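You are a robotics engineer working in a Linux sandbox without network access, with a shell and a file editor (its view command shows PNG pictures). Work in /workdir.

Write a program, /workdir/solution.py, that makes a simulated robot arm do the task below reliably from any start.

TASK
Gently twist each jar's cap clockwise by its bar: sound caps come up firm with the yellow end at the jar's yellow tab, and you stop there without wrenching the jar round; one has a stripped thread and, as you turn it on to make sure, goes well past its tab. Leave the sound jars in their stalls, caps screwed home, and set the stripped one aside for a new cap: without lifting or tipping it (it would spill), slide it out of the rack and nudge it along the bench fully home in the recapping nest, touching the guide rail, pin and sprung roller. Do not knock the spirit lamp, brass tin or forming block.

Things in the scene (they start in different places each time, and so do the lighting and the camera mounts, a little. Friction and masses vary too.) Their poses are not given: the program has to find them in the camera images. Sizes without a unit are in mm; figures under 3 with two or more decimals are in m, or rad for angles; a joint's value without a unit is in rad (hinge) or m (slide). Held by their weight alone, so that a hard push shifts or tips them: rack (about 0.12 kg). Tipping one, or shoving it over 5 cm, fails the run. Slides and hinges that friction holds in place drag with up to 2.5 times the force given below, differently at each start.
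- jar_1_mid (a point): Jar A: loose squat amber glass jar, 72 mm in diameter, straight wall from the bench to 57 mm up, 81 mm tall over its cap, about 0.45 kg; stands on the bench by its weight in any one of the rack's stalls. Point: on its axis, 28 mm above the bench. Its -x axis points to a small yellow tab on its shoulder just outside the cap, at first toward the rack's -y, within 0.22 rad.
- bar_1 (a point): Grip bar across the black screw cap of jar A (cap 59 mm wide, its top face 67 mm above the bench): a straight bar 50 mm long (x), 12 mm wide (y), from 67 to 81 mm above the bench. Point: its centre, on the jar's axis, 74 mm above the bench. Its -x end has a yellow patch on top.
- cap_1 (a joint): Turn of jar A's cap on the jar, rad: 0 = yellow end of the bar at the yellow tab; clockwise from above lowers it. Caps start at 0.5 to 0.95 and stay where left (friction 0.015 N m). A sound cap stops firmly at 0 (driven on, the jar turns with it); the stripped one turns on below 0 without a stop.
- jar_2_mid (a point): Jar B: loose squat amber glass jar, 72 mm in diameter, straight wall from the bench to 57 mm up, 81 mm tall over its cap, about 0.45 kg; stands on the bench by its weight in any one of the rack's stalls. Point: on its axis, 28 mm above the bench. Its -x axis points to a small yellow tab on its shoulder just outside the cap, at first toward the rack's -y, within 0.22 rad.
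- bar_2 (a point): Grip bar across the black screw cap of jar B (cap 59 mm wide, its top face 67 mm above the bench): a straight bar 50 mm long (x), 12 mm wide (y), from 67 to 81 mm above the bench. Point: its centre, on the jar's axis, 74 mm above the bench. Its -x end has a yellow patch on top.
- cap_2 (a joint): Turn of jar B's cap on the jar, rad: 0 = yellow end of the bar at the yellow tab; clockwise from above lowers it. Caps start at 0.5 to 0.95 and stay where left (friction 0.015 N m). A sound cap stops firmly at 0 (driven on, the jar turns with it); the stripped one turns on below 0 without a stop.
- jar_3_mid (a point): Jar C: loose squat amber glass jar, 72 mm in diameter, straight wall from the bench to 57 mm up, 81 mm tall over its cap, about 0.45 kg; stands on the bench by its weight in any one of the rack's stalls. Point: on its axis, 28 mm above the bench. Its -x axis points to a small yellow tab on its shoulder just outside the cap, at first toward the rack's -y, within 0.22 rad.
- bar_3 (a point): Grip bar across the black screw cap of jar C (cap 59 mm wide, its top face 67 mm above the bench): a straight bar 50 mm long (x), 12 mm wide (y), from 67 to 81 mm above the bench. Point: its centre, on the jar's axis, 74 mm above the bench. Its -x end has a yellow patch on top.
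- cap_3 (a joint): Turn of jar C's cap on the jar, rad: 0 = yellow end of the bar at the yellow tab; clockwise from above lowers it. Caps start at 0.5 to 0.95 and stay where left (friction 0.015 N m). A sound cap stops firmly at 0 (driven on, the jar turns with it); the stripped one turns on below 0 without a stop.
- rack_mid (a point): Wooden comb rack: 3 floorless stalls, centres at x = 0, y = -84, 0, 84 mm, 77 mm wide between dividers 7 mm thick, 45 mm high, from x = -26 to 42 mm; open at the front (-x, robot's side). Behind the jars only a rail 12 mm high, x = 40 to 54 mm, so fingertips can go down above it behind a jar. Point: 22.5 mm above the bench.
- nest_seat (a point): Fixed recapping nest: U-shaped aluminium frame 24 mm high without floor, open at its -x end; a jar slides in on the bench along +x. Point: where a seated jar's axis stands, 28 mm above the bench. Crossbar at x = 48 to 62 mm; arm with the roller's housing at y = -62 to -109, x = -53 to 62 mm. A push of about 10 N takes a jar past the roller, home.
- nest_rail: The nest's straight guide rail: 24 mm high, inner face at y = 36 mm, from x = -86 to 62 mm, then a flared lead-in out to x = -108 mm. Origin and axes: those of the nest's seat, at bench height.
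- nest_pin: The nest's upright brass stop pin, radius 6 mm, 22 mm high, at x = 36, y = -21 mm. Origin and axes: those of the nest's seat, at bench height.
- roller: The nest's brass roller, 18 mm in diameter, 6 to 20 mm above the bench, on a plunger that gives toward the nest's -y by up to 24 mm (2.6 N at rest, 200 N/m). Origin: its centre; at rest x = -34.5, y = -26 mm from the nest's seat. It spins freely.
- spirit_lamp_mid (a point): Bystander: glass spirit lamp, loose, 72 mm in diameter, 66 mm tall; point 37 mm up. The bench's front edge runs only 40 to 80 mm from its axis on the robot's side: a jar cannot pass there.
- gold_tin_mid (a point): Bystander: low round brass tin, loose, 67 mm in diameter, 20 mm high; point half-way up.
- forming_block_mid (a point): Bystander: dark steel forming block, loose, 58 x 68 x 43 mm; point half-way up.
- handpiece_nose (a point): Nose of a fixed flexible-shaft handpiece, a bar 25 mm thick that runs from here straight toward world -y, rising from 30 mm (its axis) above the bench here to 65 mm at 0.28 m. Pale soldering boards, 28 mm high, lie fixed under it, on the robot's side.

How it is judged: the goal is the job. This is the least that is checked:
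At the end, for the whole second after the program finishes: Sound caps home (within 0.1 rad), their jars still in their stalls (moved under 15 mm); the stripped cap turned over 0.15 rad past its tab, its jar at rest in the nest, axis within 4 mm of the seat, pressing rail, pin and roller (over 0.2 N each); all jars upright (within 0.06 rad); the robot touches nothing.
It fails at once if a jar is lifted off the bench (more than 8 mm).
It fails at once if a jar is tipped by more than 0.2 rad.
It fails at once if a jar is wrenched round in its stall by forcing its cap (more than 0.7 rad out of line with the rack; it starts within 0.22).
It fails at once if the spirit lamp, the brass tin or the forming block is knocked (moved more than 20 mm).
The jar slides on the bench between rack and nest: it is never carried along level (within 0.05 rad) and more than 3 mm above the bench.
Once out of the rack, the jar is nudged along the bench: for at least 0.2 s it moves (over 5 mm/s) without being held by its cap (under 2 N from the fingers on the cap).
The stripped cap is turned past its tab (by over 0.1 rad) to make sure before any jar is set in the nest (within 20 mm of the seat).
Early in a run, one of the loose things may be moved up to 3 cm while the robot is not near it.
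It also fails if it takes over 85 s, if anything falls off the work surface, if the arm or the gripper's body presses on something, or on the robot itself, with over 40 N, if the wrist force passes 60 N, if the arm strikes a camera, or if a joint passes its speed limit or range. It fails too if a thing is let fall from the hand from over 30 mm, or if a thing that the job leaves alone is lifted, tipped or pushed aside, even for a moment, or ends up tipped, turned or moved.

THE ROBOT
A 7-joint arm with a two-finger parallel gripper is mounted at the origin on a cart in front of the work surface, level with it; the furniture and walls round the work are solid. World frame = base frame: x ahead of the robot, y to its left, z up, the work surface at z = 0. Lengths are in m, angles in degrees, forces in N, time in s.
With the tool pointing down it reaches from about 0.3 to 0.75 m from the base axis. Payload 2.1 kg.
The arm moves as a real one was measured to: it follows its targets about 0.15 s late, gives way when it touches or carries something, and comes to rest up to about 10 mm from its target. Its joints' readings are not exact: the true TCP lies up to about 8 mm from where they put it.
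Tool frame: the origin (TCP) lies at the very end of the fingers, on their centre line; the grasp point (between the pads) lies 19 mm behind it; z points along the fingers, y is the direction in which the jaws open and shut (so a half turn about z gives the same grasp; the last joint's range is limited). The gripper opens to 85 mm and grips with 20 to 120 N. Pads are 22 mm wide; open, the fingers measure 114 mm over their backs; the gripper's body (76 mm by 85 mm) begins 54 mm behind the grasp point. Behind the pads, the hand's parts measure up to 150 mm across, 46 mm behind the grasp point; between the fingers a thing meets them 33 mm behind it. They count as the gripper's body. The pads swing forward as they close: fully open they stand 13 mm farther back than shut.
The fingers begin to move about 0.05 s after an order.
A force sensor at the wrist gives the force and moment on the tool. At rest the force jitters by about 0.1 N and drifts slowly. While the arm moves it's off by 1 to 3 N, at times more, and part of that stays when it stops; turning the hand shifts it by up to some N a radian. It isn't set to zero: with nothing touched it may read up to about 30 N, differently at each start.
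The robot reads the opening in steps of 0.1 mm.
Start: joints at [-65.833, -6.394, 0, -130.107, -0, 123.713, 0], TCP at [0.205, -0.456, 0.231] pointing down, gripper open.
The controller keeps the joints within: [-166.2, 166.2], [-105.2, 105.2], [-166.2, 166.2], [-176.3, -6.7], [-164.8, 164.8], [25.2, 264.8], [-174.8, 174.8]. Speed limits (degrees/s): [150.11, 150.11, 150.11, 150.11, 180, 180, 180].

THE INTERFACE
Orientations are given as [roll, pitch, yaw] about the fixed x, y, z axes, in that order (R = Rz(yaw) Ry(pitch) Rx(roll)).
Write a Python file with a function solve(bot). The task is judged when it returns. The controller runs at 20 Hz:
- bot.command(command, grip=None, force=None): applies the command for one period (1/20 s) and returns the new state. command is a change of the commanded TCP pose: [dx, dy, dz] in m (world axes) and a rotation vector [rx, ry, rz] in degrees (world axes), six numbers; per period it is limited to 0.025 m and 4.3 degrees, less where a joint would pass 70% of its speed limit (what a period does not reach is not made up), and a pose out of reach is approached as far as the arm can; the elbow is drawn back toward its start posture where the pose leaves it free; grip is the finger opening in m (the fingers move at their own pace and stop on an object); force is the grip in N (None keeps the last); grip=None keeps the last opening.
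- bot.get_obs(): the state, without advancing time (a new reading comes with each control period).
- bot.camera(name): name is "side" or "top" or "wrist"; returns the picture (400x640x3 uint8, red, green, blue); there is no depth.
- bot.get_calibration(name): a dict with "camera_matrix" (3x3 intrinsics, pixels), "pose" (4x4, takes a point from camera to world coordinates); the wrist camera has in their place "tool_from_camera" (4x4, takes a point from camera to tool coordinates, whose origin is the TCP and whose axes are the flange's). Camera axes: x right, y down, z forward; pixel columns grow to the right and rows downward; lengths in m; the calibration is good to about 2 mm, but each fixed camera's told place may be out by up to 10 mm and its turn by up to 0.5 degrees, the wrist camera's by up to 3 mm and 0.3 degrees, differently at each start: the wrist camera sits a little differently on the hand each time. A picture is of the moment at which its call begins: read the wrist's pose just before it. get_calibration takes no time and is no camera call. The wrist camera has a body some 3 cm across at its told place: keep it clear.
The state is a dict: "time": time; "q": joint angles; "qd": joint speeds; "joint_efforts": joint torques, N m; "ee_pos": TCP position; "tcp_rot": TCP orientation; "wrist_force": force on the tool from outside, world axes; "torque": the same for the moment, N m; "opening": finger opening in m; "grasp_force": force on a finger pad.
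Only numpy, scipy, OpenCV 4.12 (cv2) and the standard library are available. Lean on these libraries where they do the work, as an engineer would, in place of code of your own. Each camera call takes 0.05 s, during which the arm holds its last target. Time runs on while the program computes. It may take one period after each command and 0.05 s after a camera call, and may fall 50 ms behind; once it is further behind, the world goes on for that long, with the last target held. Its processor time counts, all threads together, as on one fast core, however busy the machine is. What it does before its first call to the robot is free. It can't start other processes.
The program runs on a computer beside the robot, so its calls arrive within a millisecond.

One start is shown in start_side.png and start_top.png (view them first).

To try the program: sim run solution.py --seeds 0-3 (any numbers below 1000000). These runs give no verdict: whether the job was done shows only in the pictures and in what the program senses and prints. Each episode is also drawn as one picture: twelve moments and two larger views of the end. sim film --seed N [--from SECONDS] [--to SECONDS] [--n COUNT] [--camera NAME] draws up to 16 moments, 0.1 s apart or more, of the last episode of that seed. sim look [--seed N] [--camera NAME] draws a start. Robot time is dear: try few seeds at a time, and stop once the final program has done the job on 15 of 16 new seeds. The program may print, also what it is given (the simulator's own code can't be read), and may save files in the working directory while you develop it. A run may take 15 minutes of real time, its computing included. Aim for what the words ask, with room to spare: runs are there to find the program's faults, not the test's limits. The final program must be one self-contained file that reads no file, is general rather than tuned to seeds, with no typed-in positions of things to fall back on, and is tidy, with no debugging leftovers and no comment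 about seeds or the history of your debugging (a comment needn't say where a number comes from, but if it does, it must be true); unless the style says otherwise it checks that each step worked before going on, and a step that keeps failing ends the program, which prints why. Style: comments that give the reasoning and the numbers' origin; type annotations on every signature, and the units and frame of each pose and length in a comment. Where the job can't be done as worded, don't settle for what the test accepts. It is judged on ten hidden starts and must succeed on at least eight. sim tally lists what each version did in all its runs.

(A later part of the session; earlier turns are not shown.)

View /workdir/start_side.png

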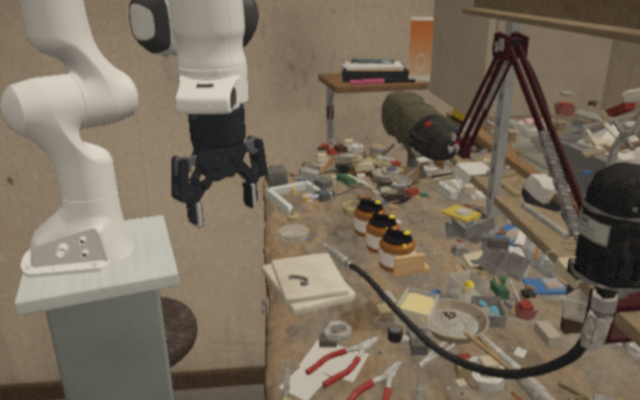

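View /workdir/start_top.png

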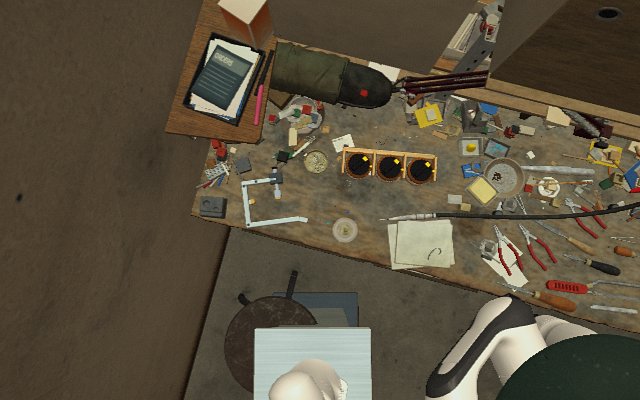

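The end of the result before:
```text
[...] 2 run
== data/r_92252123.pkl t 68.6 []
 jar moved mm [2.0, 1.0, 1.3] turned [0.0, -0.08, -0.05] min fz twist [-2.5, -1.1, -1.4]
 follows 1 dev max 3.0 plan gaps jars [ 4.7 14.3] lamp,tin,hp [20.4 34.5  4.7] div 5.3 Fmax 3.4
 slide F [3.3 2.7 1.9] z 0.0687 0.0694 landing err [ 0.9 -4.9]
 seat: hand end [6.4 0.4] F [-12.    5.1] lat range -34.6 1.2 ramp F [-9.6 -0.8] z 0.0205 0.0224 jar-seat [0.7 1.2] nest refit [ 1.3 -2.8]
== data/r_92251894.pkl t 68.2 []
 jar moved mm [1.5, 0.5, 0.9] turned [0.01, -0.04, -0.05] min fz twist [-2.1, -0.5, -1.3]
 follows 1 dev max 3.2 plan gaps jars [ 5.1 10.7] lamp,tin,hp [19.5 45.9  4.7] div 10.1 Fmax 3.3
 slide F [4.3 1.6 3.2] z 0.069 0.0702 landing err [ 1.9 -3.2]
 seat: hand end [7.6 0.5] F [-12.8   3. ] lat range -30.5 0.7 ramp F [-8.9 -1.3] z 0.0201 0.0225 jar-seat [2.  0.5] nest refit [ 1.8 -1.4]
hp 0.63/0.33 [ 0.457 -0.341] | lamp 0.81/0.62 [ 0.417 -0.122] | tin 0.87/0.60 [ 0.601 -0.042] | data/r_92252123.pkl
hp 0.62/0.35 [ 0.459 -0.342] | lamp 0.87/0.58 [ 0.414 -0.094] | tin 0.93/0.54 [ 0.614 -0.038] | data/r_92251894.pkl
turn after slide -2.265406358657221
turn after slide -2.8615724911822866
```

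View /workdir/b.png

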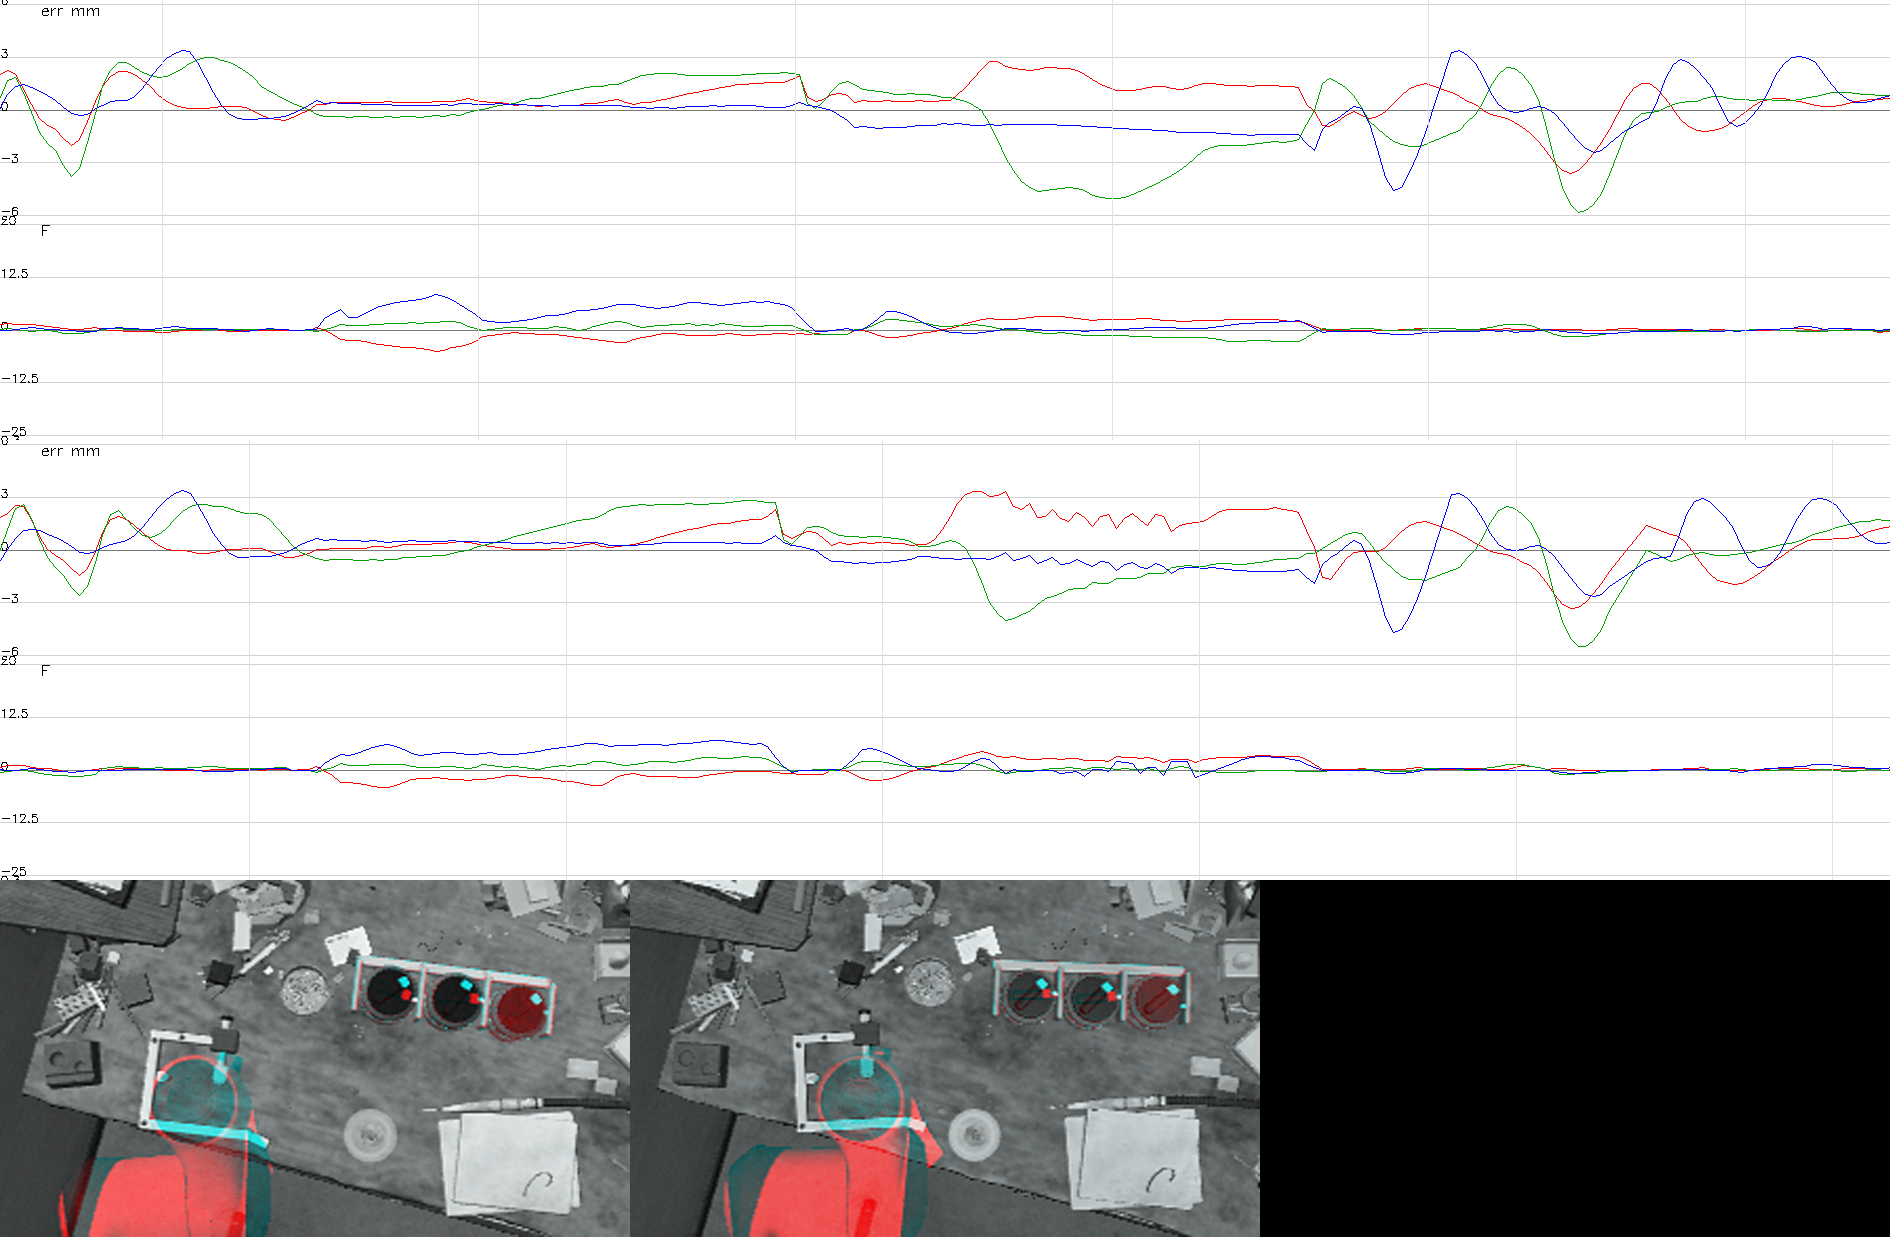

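```bash
cd /workdir; md5sum solution.py; sim run solution.py --seeds 100-107 | tee /tmp/f1.txt
cat > dev/ends.py <<'E'
import sys,re,cv2,numpy as np
ims=[cv2.imread(p) for p in re.findall(r'picture: (\S+)',open(sys.argv[1]).read())]
o=[np.hstack([i[675:1000,130:480],cv2.resize(i[800:960,750:1060],(630,325),interpolation=cv2.INTER_CUBIC)]) for i in ims]
cv2.imwrite('a.png',np.vstack([np.hstack(o[k:k+2]) for k in range(0,len(o),2)]))
E
python3 dev/ends.py /tmp/f1.txt
```

View /workdir/a.png

```text
5f5f0820736a8048b1161fb4d18ff4fa  solution.py
seed 100: ran (69.94 s, 0.19 s of it while the program computed)
  peaks (forces smoothed over 0.04 s; joint_speed as a share of its limit): {'wrist_N': 14.09, 'joint_speed': 0.4}
  printed:
    cap turned from 0.86 to -0.40 rad; its jar shifted 2.5 mm and turned 0.07 rad
    cap turned from 0.74 to -0.02 rad; its jar shifted 0.8 mm and turned 0.07 rad
    cap turned from 0.72 to -0.01 rad; its jar shifted 1.2 mm and turned 0.06 rad
    jar felt the pin; seen 0.9 mm along and 0.8 mm across from the seat
    done after 68.6 s
seed 101: ran (67.71 s, 0.21 s of it while the program computed)
  peaks (forces smoothed over 0.04 s; joint_speed as a share of its limit): {'wrist_N': 14.13, 'joint_speed': 0.4}
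  printed:
    cap turned from 0.66 to -0.01 rad; its jar shifted 1.2 mm and turned 0.05 rad
    cap turned from 0.80 to -0.38 rad; its jar shifted 2.0 mm and turned 0.01 rad
    cap turned from 0.66 to -0.01 rad; its jar shifted 1.4 mm and turned 0.05 rad
    jar felt the pin; seen 1.3 mm along and 0.5 mm across from the seat
    done after 66.4 s
seed 102: ran (64.8 s, 0.1 s of it while the program computed)
  peaks (forces smoothed over 0.04 s; joint_speed as a share of its limit): {'wrist_N': 14.59, 'joint_speed': 0.42}
  printed:
    cap turned from 0.93 to -0.01 rad; its jar shifted 0.4 mm and turned 0.08 rad
    cap turned from 0.77 to -0.01 rad; its jar shifted 0.5 mm and turned 0.05 rad
    cap turned from 0.83 to -0.38 rad; its jar shifted 1.5 mm and turned 0.01 rad
    jar felt the pin; seen 2.2 mm along and 0.9 mm across from the seat
    done after 63.5 s
seed 103: ran (68.87 s, 0.12 s of it while the program computed)
  peaks (forces smoothed over 0.04 s; joint_speed as a share of its limit): {'wrist_N': 15.16, 'joint_speed': 0.4}
  printed:
    cap turned from 0.93 to -0.01 rad; its jar shifted 0.6 mm and turned 0.05 rad
    cap turned from 0.80 to -0.37 rad; its jar shifted 1.1 mm and turned 0.01 rad
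    cap turned from 0.59 to -0.01 rad; its jar shifted 1.7 mm and turned 0.04 rad
    jar felt the pin; seen 1.0 mm along and 0.5 mm across from the seat
    done after 67.5 s
seed 104: ran (65.55 s)
  peaks (forces smoothed over 0.04 s; joint_speed as a share of its limit): {'wrist_N': 14.7, 'joint_speed': 0.4}
  printed:
    cap turned from 0.76 to -0.01 rad; its jar shifted 0.9 mm and turned 0.05 rad
    cap turned from 0.62 to -0.01 rad; its jar shifted 1.2 mm and turned 0.05 rad
    cap turned from 0.87 to -0.39 rad; its jar shifted 1.8 mm and turned 0.01 rad
    jar felt the pin; seen 1.0 mm along and 0.9 mm across from the seat
    done after 64.2 s
seed 105: ran (68.72 s, 0.17 s of it while the program computed)
  peaks (forces smoothed over 0.04 s; joint_speed as a share of its limit): {'wrist_N': 16.48, 'joint_speed': 0.4}
  printed:
    cap turned from 0.78 to -0.39 rad; its jar shifted 1.5 mm and turned 0.01 rad
    cap turned from 0.87 to -0.01 rad; its jar shifted 1.0 mm and turned 0.03 rad
    cap turned from 0.72 to -0.01 rad; its jar shifted 1.1 mm and turned 0.05 rad
    jar felt the pin; seen 0.9 mm along and 0.5 mm across from the seat
    done after 67.4 s
seed 106: ran (65.7 s, 0.1 s of it while the program computed)
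  peaks (forces smoothed over 0.04 s; joint_speed as a share of its limit): {'wrist_N': 15.18, 'joint_speed': 0.5}
  printed:
    cap turned from 0.81 to -0.02 rad; its jar shifted 0.9 mm and turned 0.05 rad
    cap turned from 0.67 to -0.02 rad; its jar shifted 1.5 mm and turned 0.05 rad
    cap turned from 0.72 to -0.40 rad; its jar shifted 2.6 mm and turned 0.00 rad
    jar felt the pin; seen 0.7 mm along and -0.0 mm across from the seat
    done after 64.3 s
seed 107: ran (67.7 s, 0.15 s of it while the program computed)
  peaks (forces smoothed over 0.04 s; joint_speed as a share of its limit): {'wrist_N': 15.98, 'joint_speed': 0.4}
  printed:
    cap turned from 0.65 to -0.01 rad; its jar shifted 0.7 mm and turned 0.05 rad
    cap turned from 0.54 to -0.39 rad; its jar shifted 2.1 mm and turned 0.00 rad
    cap turned from 0.93 to -0.01 rad; its jar shifted 0.7 mm and turned 0.05 rad
    jar felt the pin; seen 1.0 mm along and 0.6 mm across from the seat
    done after 66.3 s
seed 100 drawn, picture: /workdir/pics/film_27_100.png
seed 101 drawn, picture: /workdir/pics/film_27_101.png
seed 102 drawn, picture: /workdir/pics/film_27_102.png
seed 103 drawn, picture: /workdir/pics/film_27_103.png
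seed 104 drawn, picture: /workdir/pics/film_27_104.png
seed 105 drawn, picture: /workdir/pics/film_27_105.png
seed 106 drawn, picture: /workdir/pics/film_27_106.png
seed 107 drawn, picture: /workdir/pics/film_27_107.png
8 run
```

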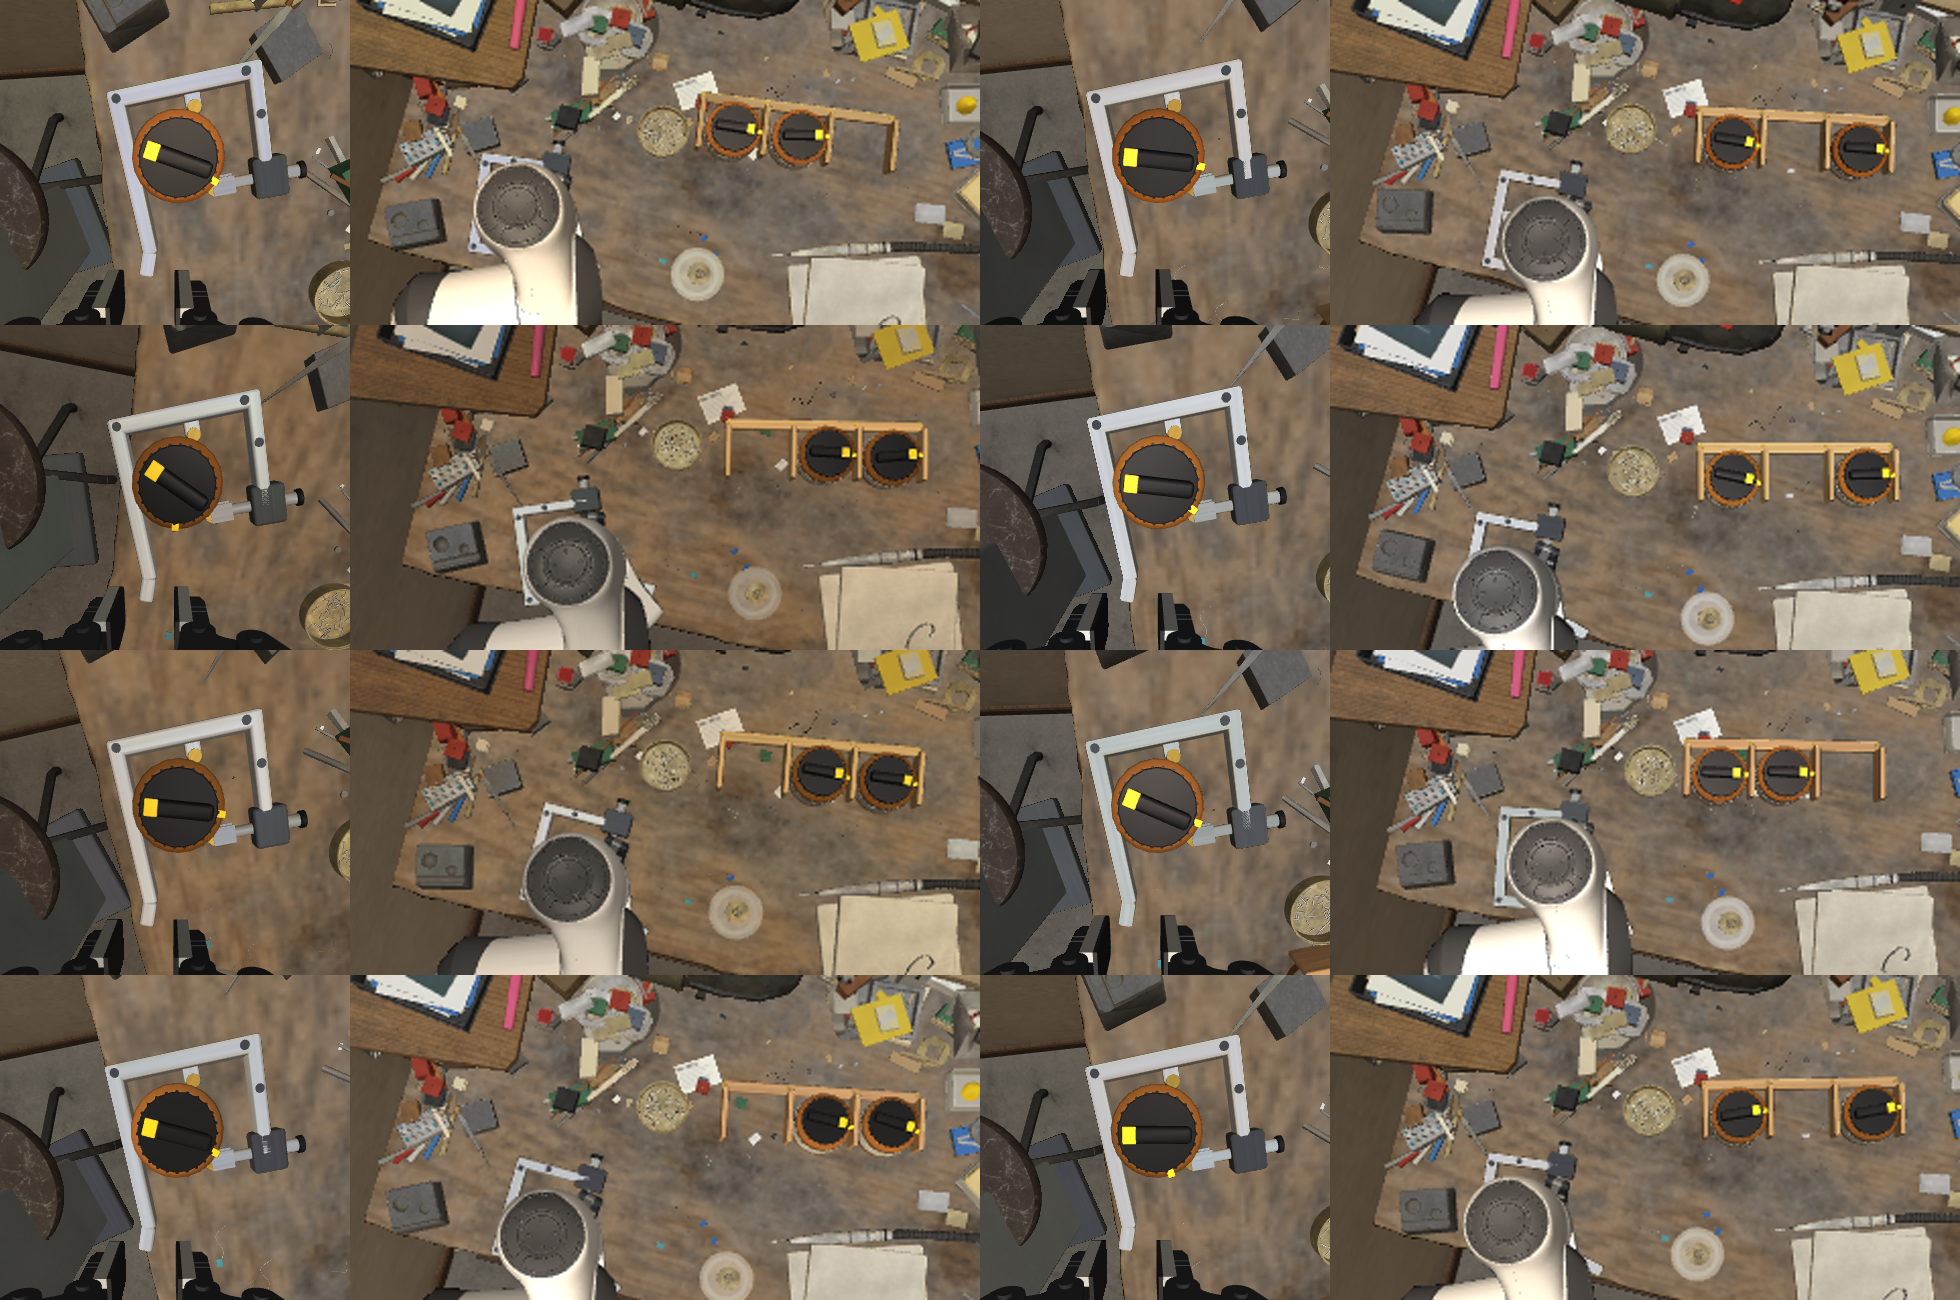

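```bash
cd /workdir; md5sum solution.py; sim tally | tail -8; sim run solution.py --seeds 108-115 | tee /tmp/f2.txt; python3 dev/ends.py /tmp/f2.txt
```

View /workdir/a.png

```text
5f5f0820736a8048b1161fb4d18ff4fa  solution.py
version 5, dev/p2.py: 1 runs, on seeds 2; peak wrist force 20 N, highest fall 0 mm, largest shift of a thing to be left alone 0 mm
version 6, dev/run.py: 2 runs, on seeds 1-2; peak wrist force 31 N, highest fall 0 mm, largest shift of a thing to be left alone 0 mm
version 7, dev/run.py: 3 runs, on seeds 1,7,11; peak wrist force 17 N, highest fall 0 mm, largest shift of a thing to be left alone 0 mm
version 8, dev/run.py: 4 runs, on seeds 20-23; peak wrist force 15 N, highest fall 0 mm, largest shift of a thing to be left alone 0 mm
version 9, dev/run2.py: 1 runs, on seeds 6; peak wrist force 13 N, highest fall 0 mm, largest shift of a thing to be left alone 0 mm
version 10, dev/run3.py: 1 runs, on seeds 6; peak wrist force 11 N, highest fall 0 mm, largest shift of a thing to be left alone 0 mm
version 11, dev/run.py: 2 runs, on seeds 11,22; peak wrist force 15 N, highest fall 0 mm, largest shift of a thing to be left alone 0 mm
version 12, solution.py as it stands: 8 runs, on seeds 100-107; peak wrist force 16 N, highest fall 0 mm, largest shift of a thing to be left alone 0 mm
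seed 108: ran (66.11 s, 0.21 s of it while the program computed)
  peaks (forces smoothed over 0.04 s; joint_speed as a share of its limit): {'wrist_N': 15.11, 'joint_speed': 0.4}
  printed:
    cap turned from 0.83 to -0.01 rad; its jar shifted 0.2 mm and turned 0.04 rad
    cap turned from 0.90 to -0.38 rad; its jar shifted 1.5 mm and turned 0.01 rad
    cap turned from 0.52 to -0.02 rad; its jar shifted 1.9 mm and turned 0.04 rad
    jar felt the pin; seen 1.6 mm along and 0.5 mm across from the seat
    done after 64.8 s
seed 109: ran (66.04 s, 0.44 s of it while the program computed)
  peaks (forces smoothed over 0.04 s; joint_speed as a share of its limit): {'wrist_N': 13.28, 'joint_speed': 0.4}
  printed:
    cap turned from 0.57 to -0.01 rad; its jar shifted 0.9 mm and turned 0.04 rad
    cap turned from 0.70 to -0.38 rad; its jar shifted 2.2 mm and turned 0.00 rad
    cap turned from 0.80 to -0.01 rad; its jar shifted 0.8 mm and turned 0.07 rad
    jar felt the pin; seen 1.2 mm along and 0.6 mm across from the seat
    done after 64.7 s
seed 110: ran (65.91 s, 0.26 s of it while the program computed)
  peaks (forces smoothed over 0.04 s; joint_speed as a share of its limit): {'wrist_N': 13.36, 'joint_speed': 0.44}
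  printed:
    cap turned from 0.68 to -0.01 rad; its jar shifted 1.2 mm and turned 0.05 rad
    cap turned from 0.84 to -0.01 rad; its jar shifted 0.9 mm and turned 0.08 rad
    cap turned from 0.83 to -0.39 rad; its jar shifted 2.6 mm and turned 0.00 rad
    jar felt the pin; seen 0.5 mm along and 1.1 mm across from the seat
    done after 64.6 s
seed 111: ran (67.84 s, 0.24 s of it while the program computed)
  peaks (forces smoothed over 0.04 s; joint_speed as a share of its limit): {'wrist_N': 14.75, 'joint_speed': 0.4}
  printed:
    cap turned from 0.54 to -0.01 rad; its jar shifted 0.6 mm and turned 0.04 rad
    cap turned from 0.85 to -0.39 rad; its jar shifted 1.9 mm and turned 0.01 rad
    cap turned from 0.78 to -0.01 rad; its jar shifted 0.5 mm and turned 0.06 rad
    jar felt the pin; seen 1.8 mm along and 0.0 mm across from the seat
    done after 66.5 s
seed 112: ran (65.05 s)
  peaks (forces smoothed over 0.04 s; joint_speed as a share of its limit): {'wrist_N': 16.14, 'joint_speed': 0.5}
  printed:
    cap turned from 0.55 to -0.01 rad; its jar shifted 0.8 mm and turned 0.05 rad
    cap turned from 0.95 to -0.01 rad; its jar shifted 1.2 mm and turned 0.05 rad
    cap turned from 0.86 to -0.39 rad; its jar shifted 1.9 mm and turned 0.01 rad
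    jar felt the pin; seen 0.6 mm along and 0.5 mm across from the seat
    done after 63.7 s
seed 113: ran (69.77 s, 0.87 s of it while the program computed)
  peaks (forces smoothed over 0.04 s; joint_speed as a share of its limit): {'wrist_N': 13.54, 'joint_speed': 0.4}
  printed:
    cap turned from 0.61 to -0.38 rad; its jar shifted 1.9 mm and turned 0.01 rad
    cap turned from 0.93 to -0.01 rad; its jar shifted 1.1 mm and turned 0.07 rad
    cap turned from 0.87 to -0.01 rad; its jar shifted 1.7 mm and turned 0.04 rad
    jar felt the pin; seen 1.4 mm along and 0.7 mm across from the seat
    done after 68.4 s
seed 114: ran (70.39 s, 0.59 s of it while the program computed)
  peaks (forces smoothed over 0.04 s; joint_speed as a share of its limit): {'wrist_N': 15.07, 'joint_speed': 0.4}
  printed:
    cap turned from 0.68 to -0.39 rad; its jar shifted 1.5 mm and turned 0.00 rad
    cap turned from 0.93 to -0.01 rad; its jar shifted 0.7 mm and turned 0.04 rad
    cap turned from 0.73 to -0.01 rad; its jar shifted 0.7 mm and turned 0.08 rad
    jar felt the pin; seen 1.3 mm along and 0.4 mm across from the seat
    done after 69.0 s
seed 115: ran (67.95 s, 0.65 s of it while the program computed)
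  peaks (forces smoothed over 0.04 s; joint_speed as a share of its limit): {'wrist_N': 15.39, 'joint_speed': 0.4}
  printed:
    cap turned from 0.81 to -0.01 rad; its jar shifted 0.4 mm and turned 0.04 rad
    cap turned from 0.91 to -0.38 rad; its jar shifted 2.0 mm and turned 0.01 rad
    cap turned from 0.89 to -0.02 rad; its jar shifted 0.9 mm and turned 0.04 rad
    jar felt the pin; seen 1.3 mm along and 0.4 mm across from the seat
    done after 66.6 s
seed 108 drawn, picture: /workdir/pics/film_35_108.png
seed 109 drawn, picture: /workdir/pics/film_35_109.png
seed 110 drawn, picture: /workdir/pics/film_35_110.png
seed 111 drawn, picture: /workdir/pics/film_35_111.png
seed 112 drawn, picture: /workdir/pics/film_35_112.png
seed 113 drawn, picture: /workdir/pics/film_35_113.png
seed 114 drawn, picture: /workdir/pics/film_35_114.png
seed 115 drawn, picture: /workdir/pics/film_35_115.png
8 run
```

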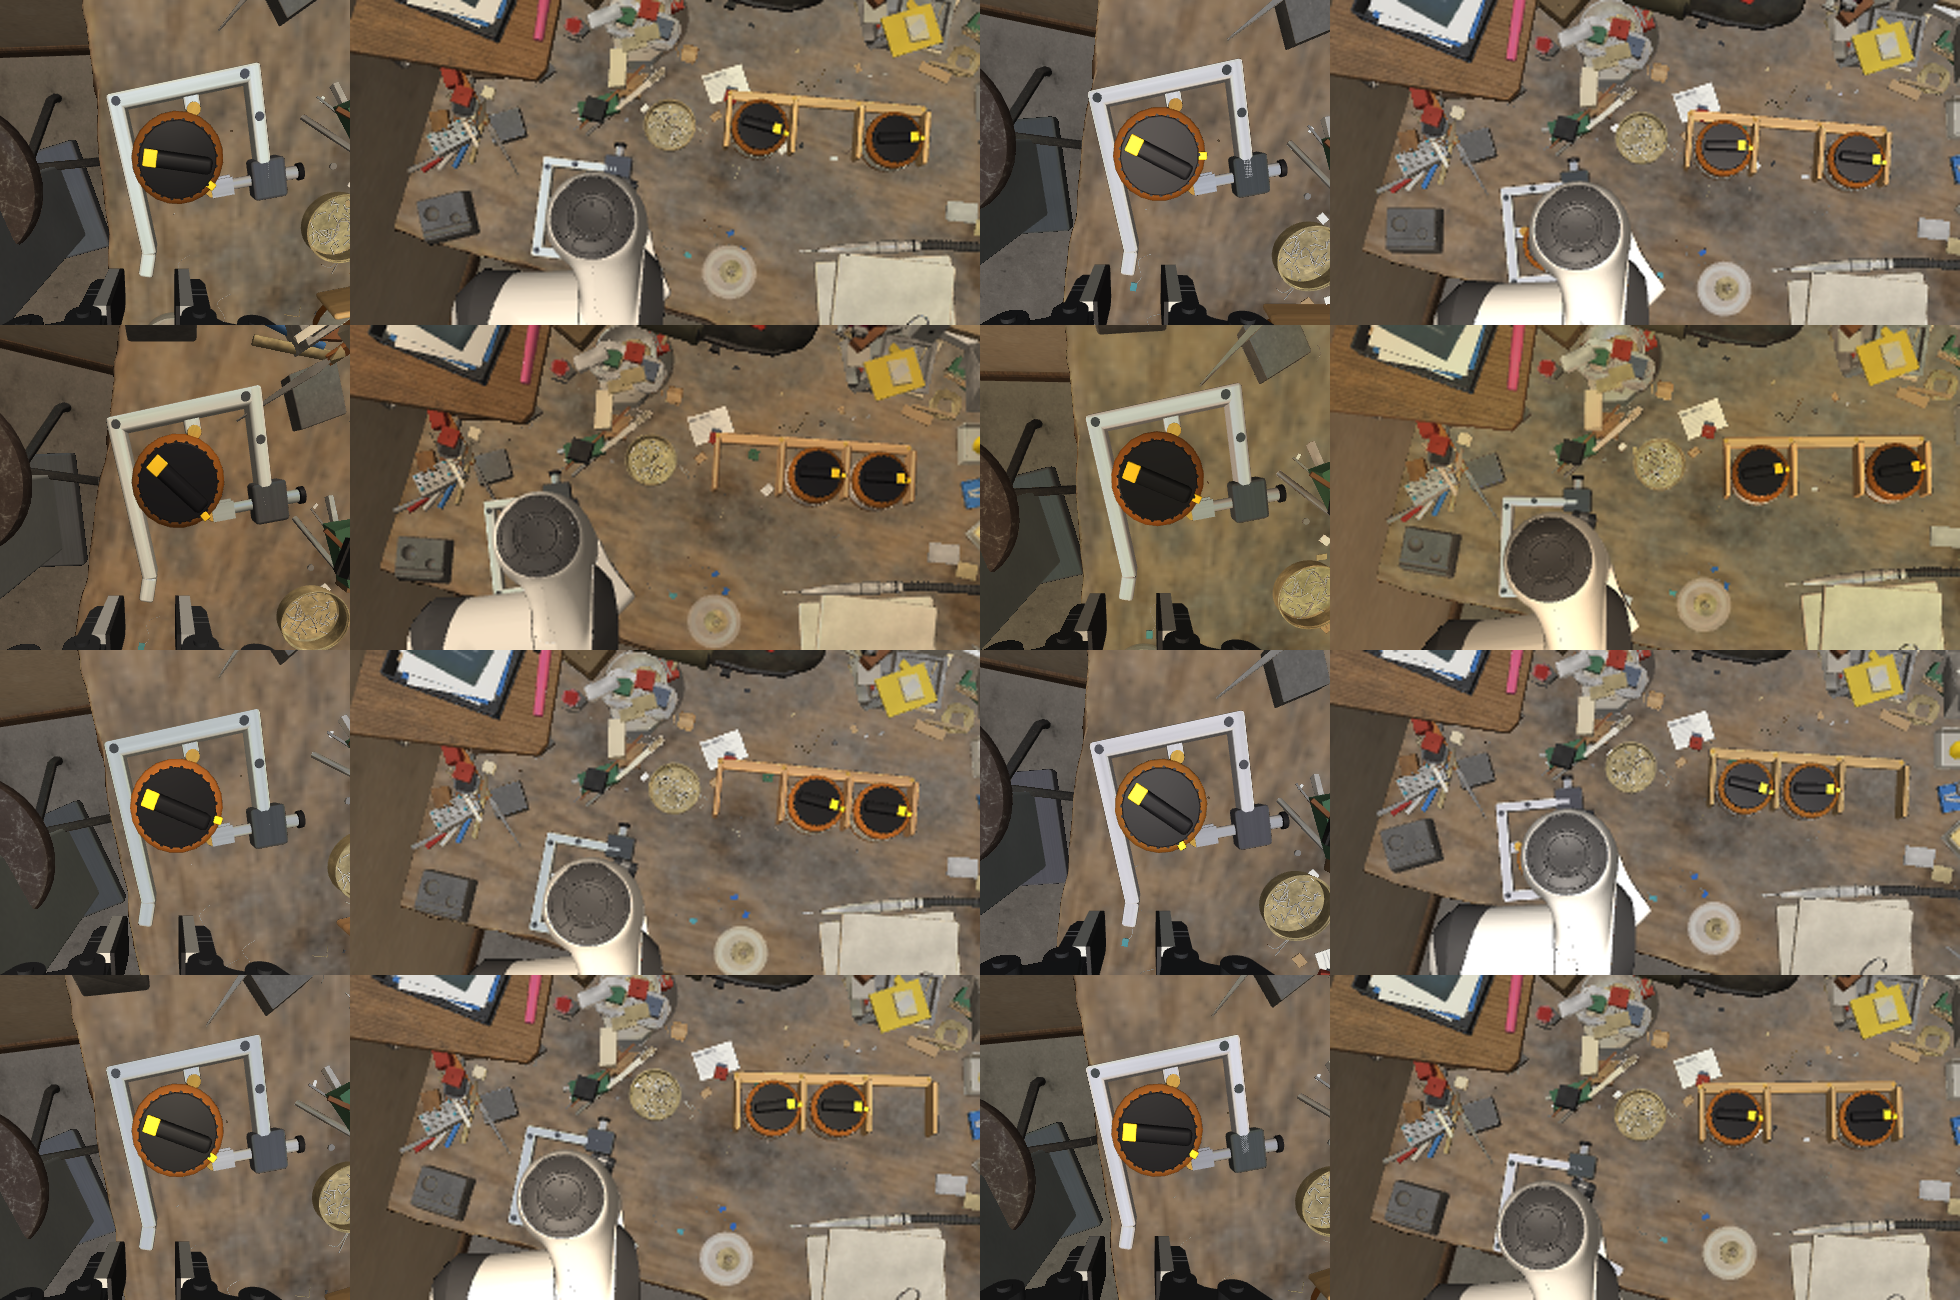

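```bash
cd /workdir; sim tally; md5sum solution.py; grep -n -i -E 'seed|debug|pickle|open\(|todo' solution.py; python3 - <<'E'
import ast
t=ast.parse(open('/workdir/solution.py').read())
print('unannotated:',[f.name for f in ast.walk(t) if isinstance(f,ast.FunctionDef) and (f.returns is None or any(a.annotation is None and a.arg!='self' for a in f.args.args))])
used={n.id for n in ast.walk(t) if isinstance(n,ast.Name) and isinstance(n.ctx,ast.Load)}
defs=[n.name for n in t.body if isinstance(n,(ast.FunctionDef,ast.ClassDef))]+[x.id for n in t.body if isinstance(n,ast.Assign) for x in n.targets]+[a.asname or a.name for n in t.body if isinstance(n,(ast.Import,ast.ImportFrom)) for a in n.names]
print('unused:',[d for d in defs if d not in used])
E
```

```text
version 1, dev/p0.py: 1 runs, on seeds 1; peak wrist force 0 N, highest fall 0 mm, largest shift of a thing to be left alone 0 mm
version 2, dev/p1.py: 1 runs, on seeds 3; peak wrist force 1 N, highest fall 0 mm, largest shift of a thing to be left alone 0 mm
version 3, dev/run.py: 1 runs, on seeds 3; peak wrist force 23 N, highest fall 0 mm, largest shift of a thing to be left alone 0 mm
version 4, dev/run.py: 2 runs, on seeds 1-2; peak wrist force 10 N, highest fall 0 mm, largest shift of a thing to be left alone 0 mm
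version 5, dev/p2.py: 1 runs, on seeds 2; peak wrist force 20 N, highest fall 0 mm, largest shift of a thing to be left alone 0 mm
version 6, dev/run.py: 2 runs, on seeds 1-2; peak wrist force 31 N, highest fall 0 mm, largest shift of a thing to be left alone 0 mm
version 7, dev/run.py: 3 runs, on seeds 1,7,11; peak wrist force 17 N, highest fall 0 mm, largest shift of a thing to be left alone 0 mm
version 8, dev/run.py: 4 runs, on seeds 20-23; peak wrist force 15 N, highest fall 0 mm, largest shift of a thing to be left alone 0 mm
version 9, dev/run2.py: 1 runs, on seeds 6; peak wrist force 13 N, highest fall 0 mm, largest shift of a thing to be left alone 0 mm
version 10, dev/run3.py: 1 runs, on seeds 6; peak wrist force 11 N, highest fall 0 mm, largest shift of a thing to be left alone 0 mm
version 11, dev/run.py: 2 runs, on seeds 11,22; peak wrist force 15 N, highest fall 0 mm, largest shift of a thing to be left alone 0 mm
version 12, solution.py as it stands: 16 runs, on seeds 100-115; peak wrist force 16 N, highest fall 0 mm, largest shift of a thing to be left alone 0 mm
5f5f0820736a8048b1161fb4d18ff4fa  solution.py
unannotated: []
unused: ['solve']
```

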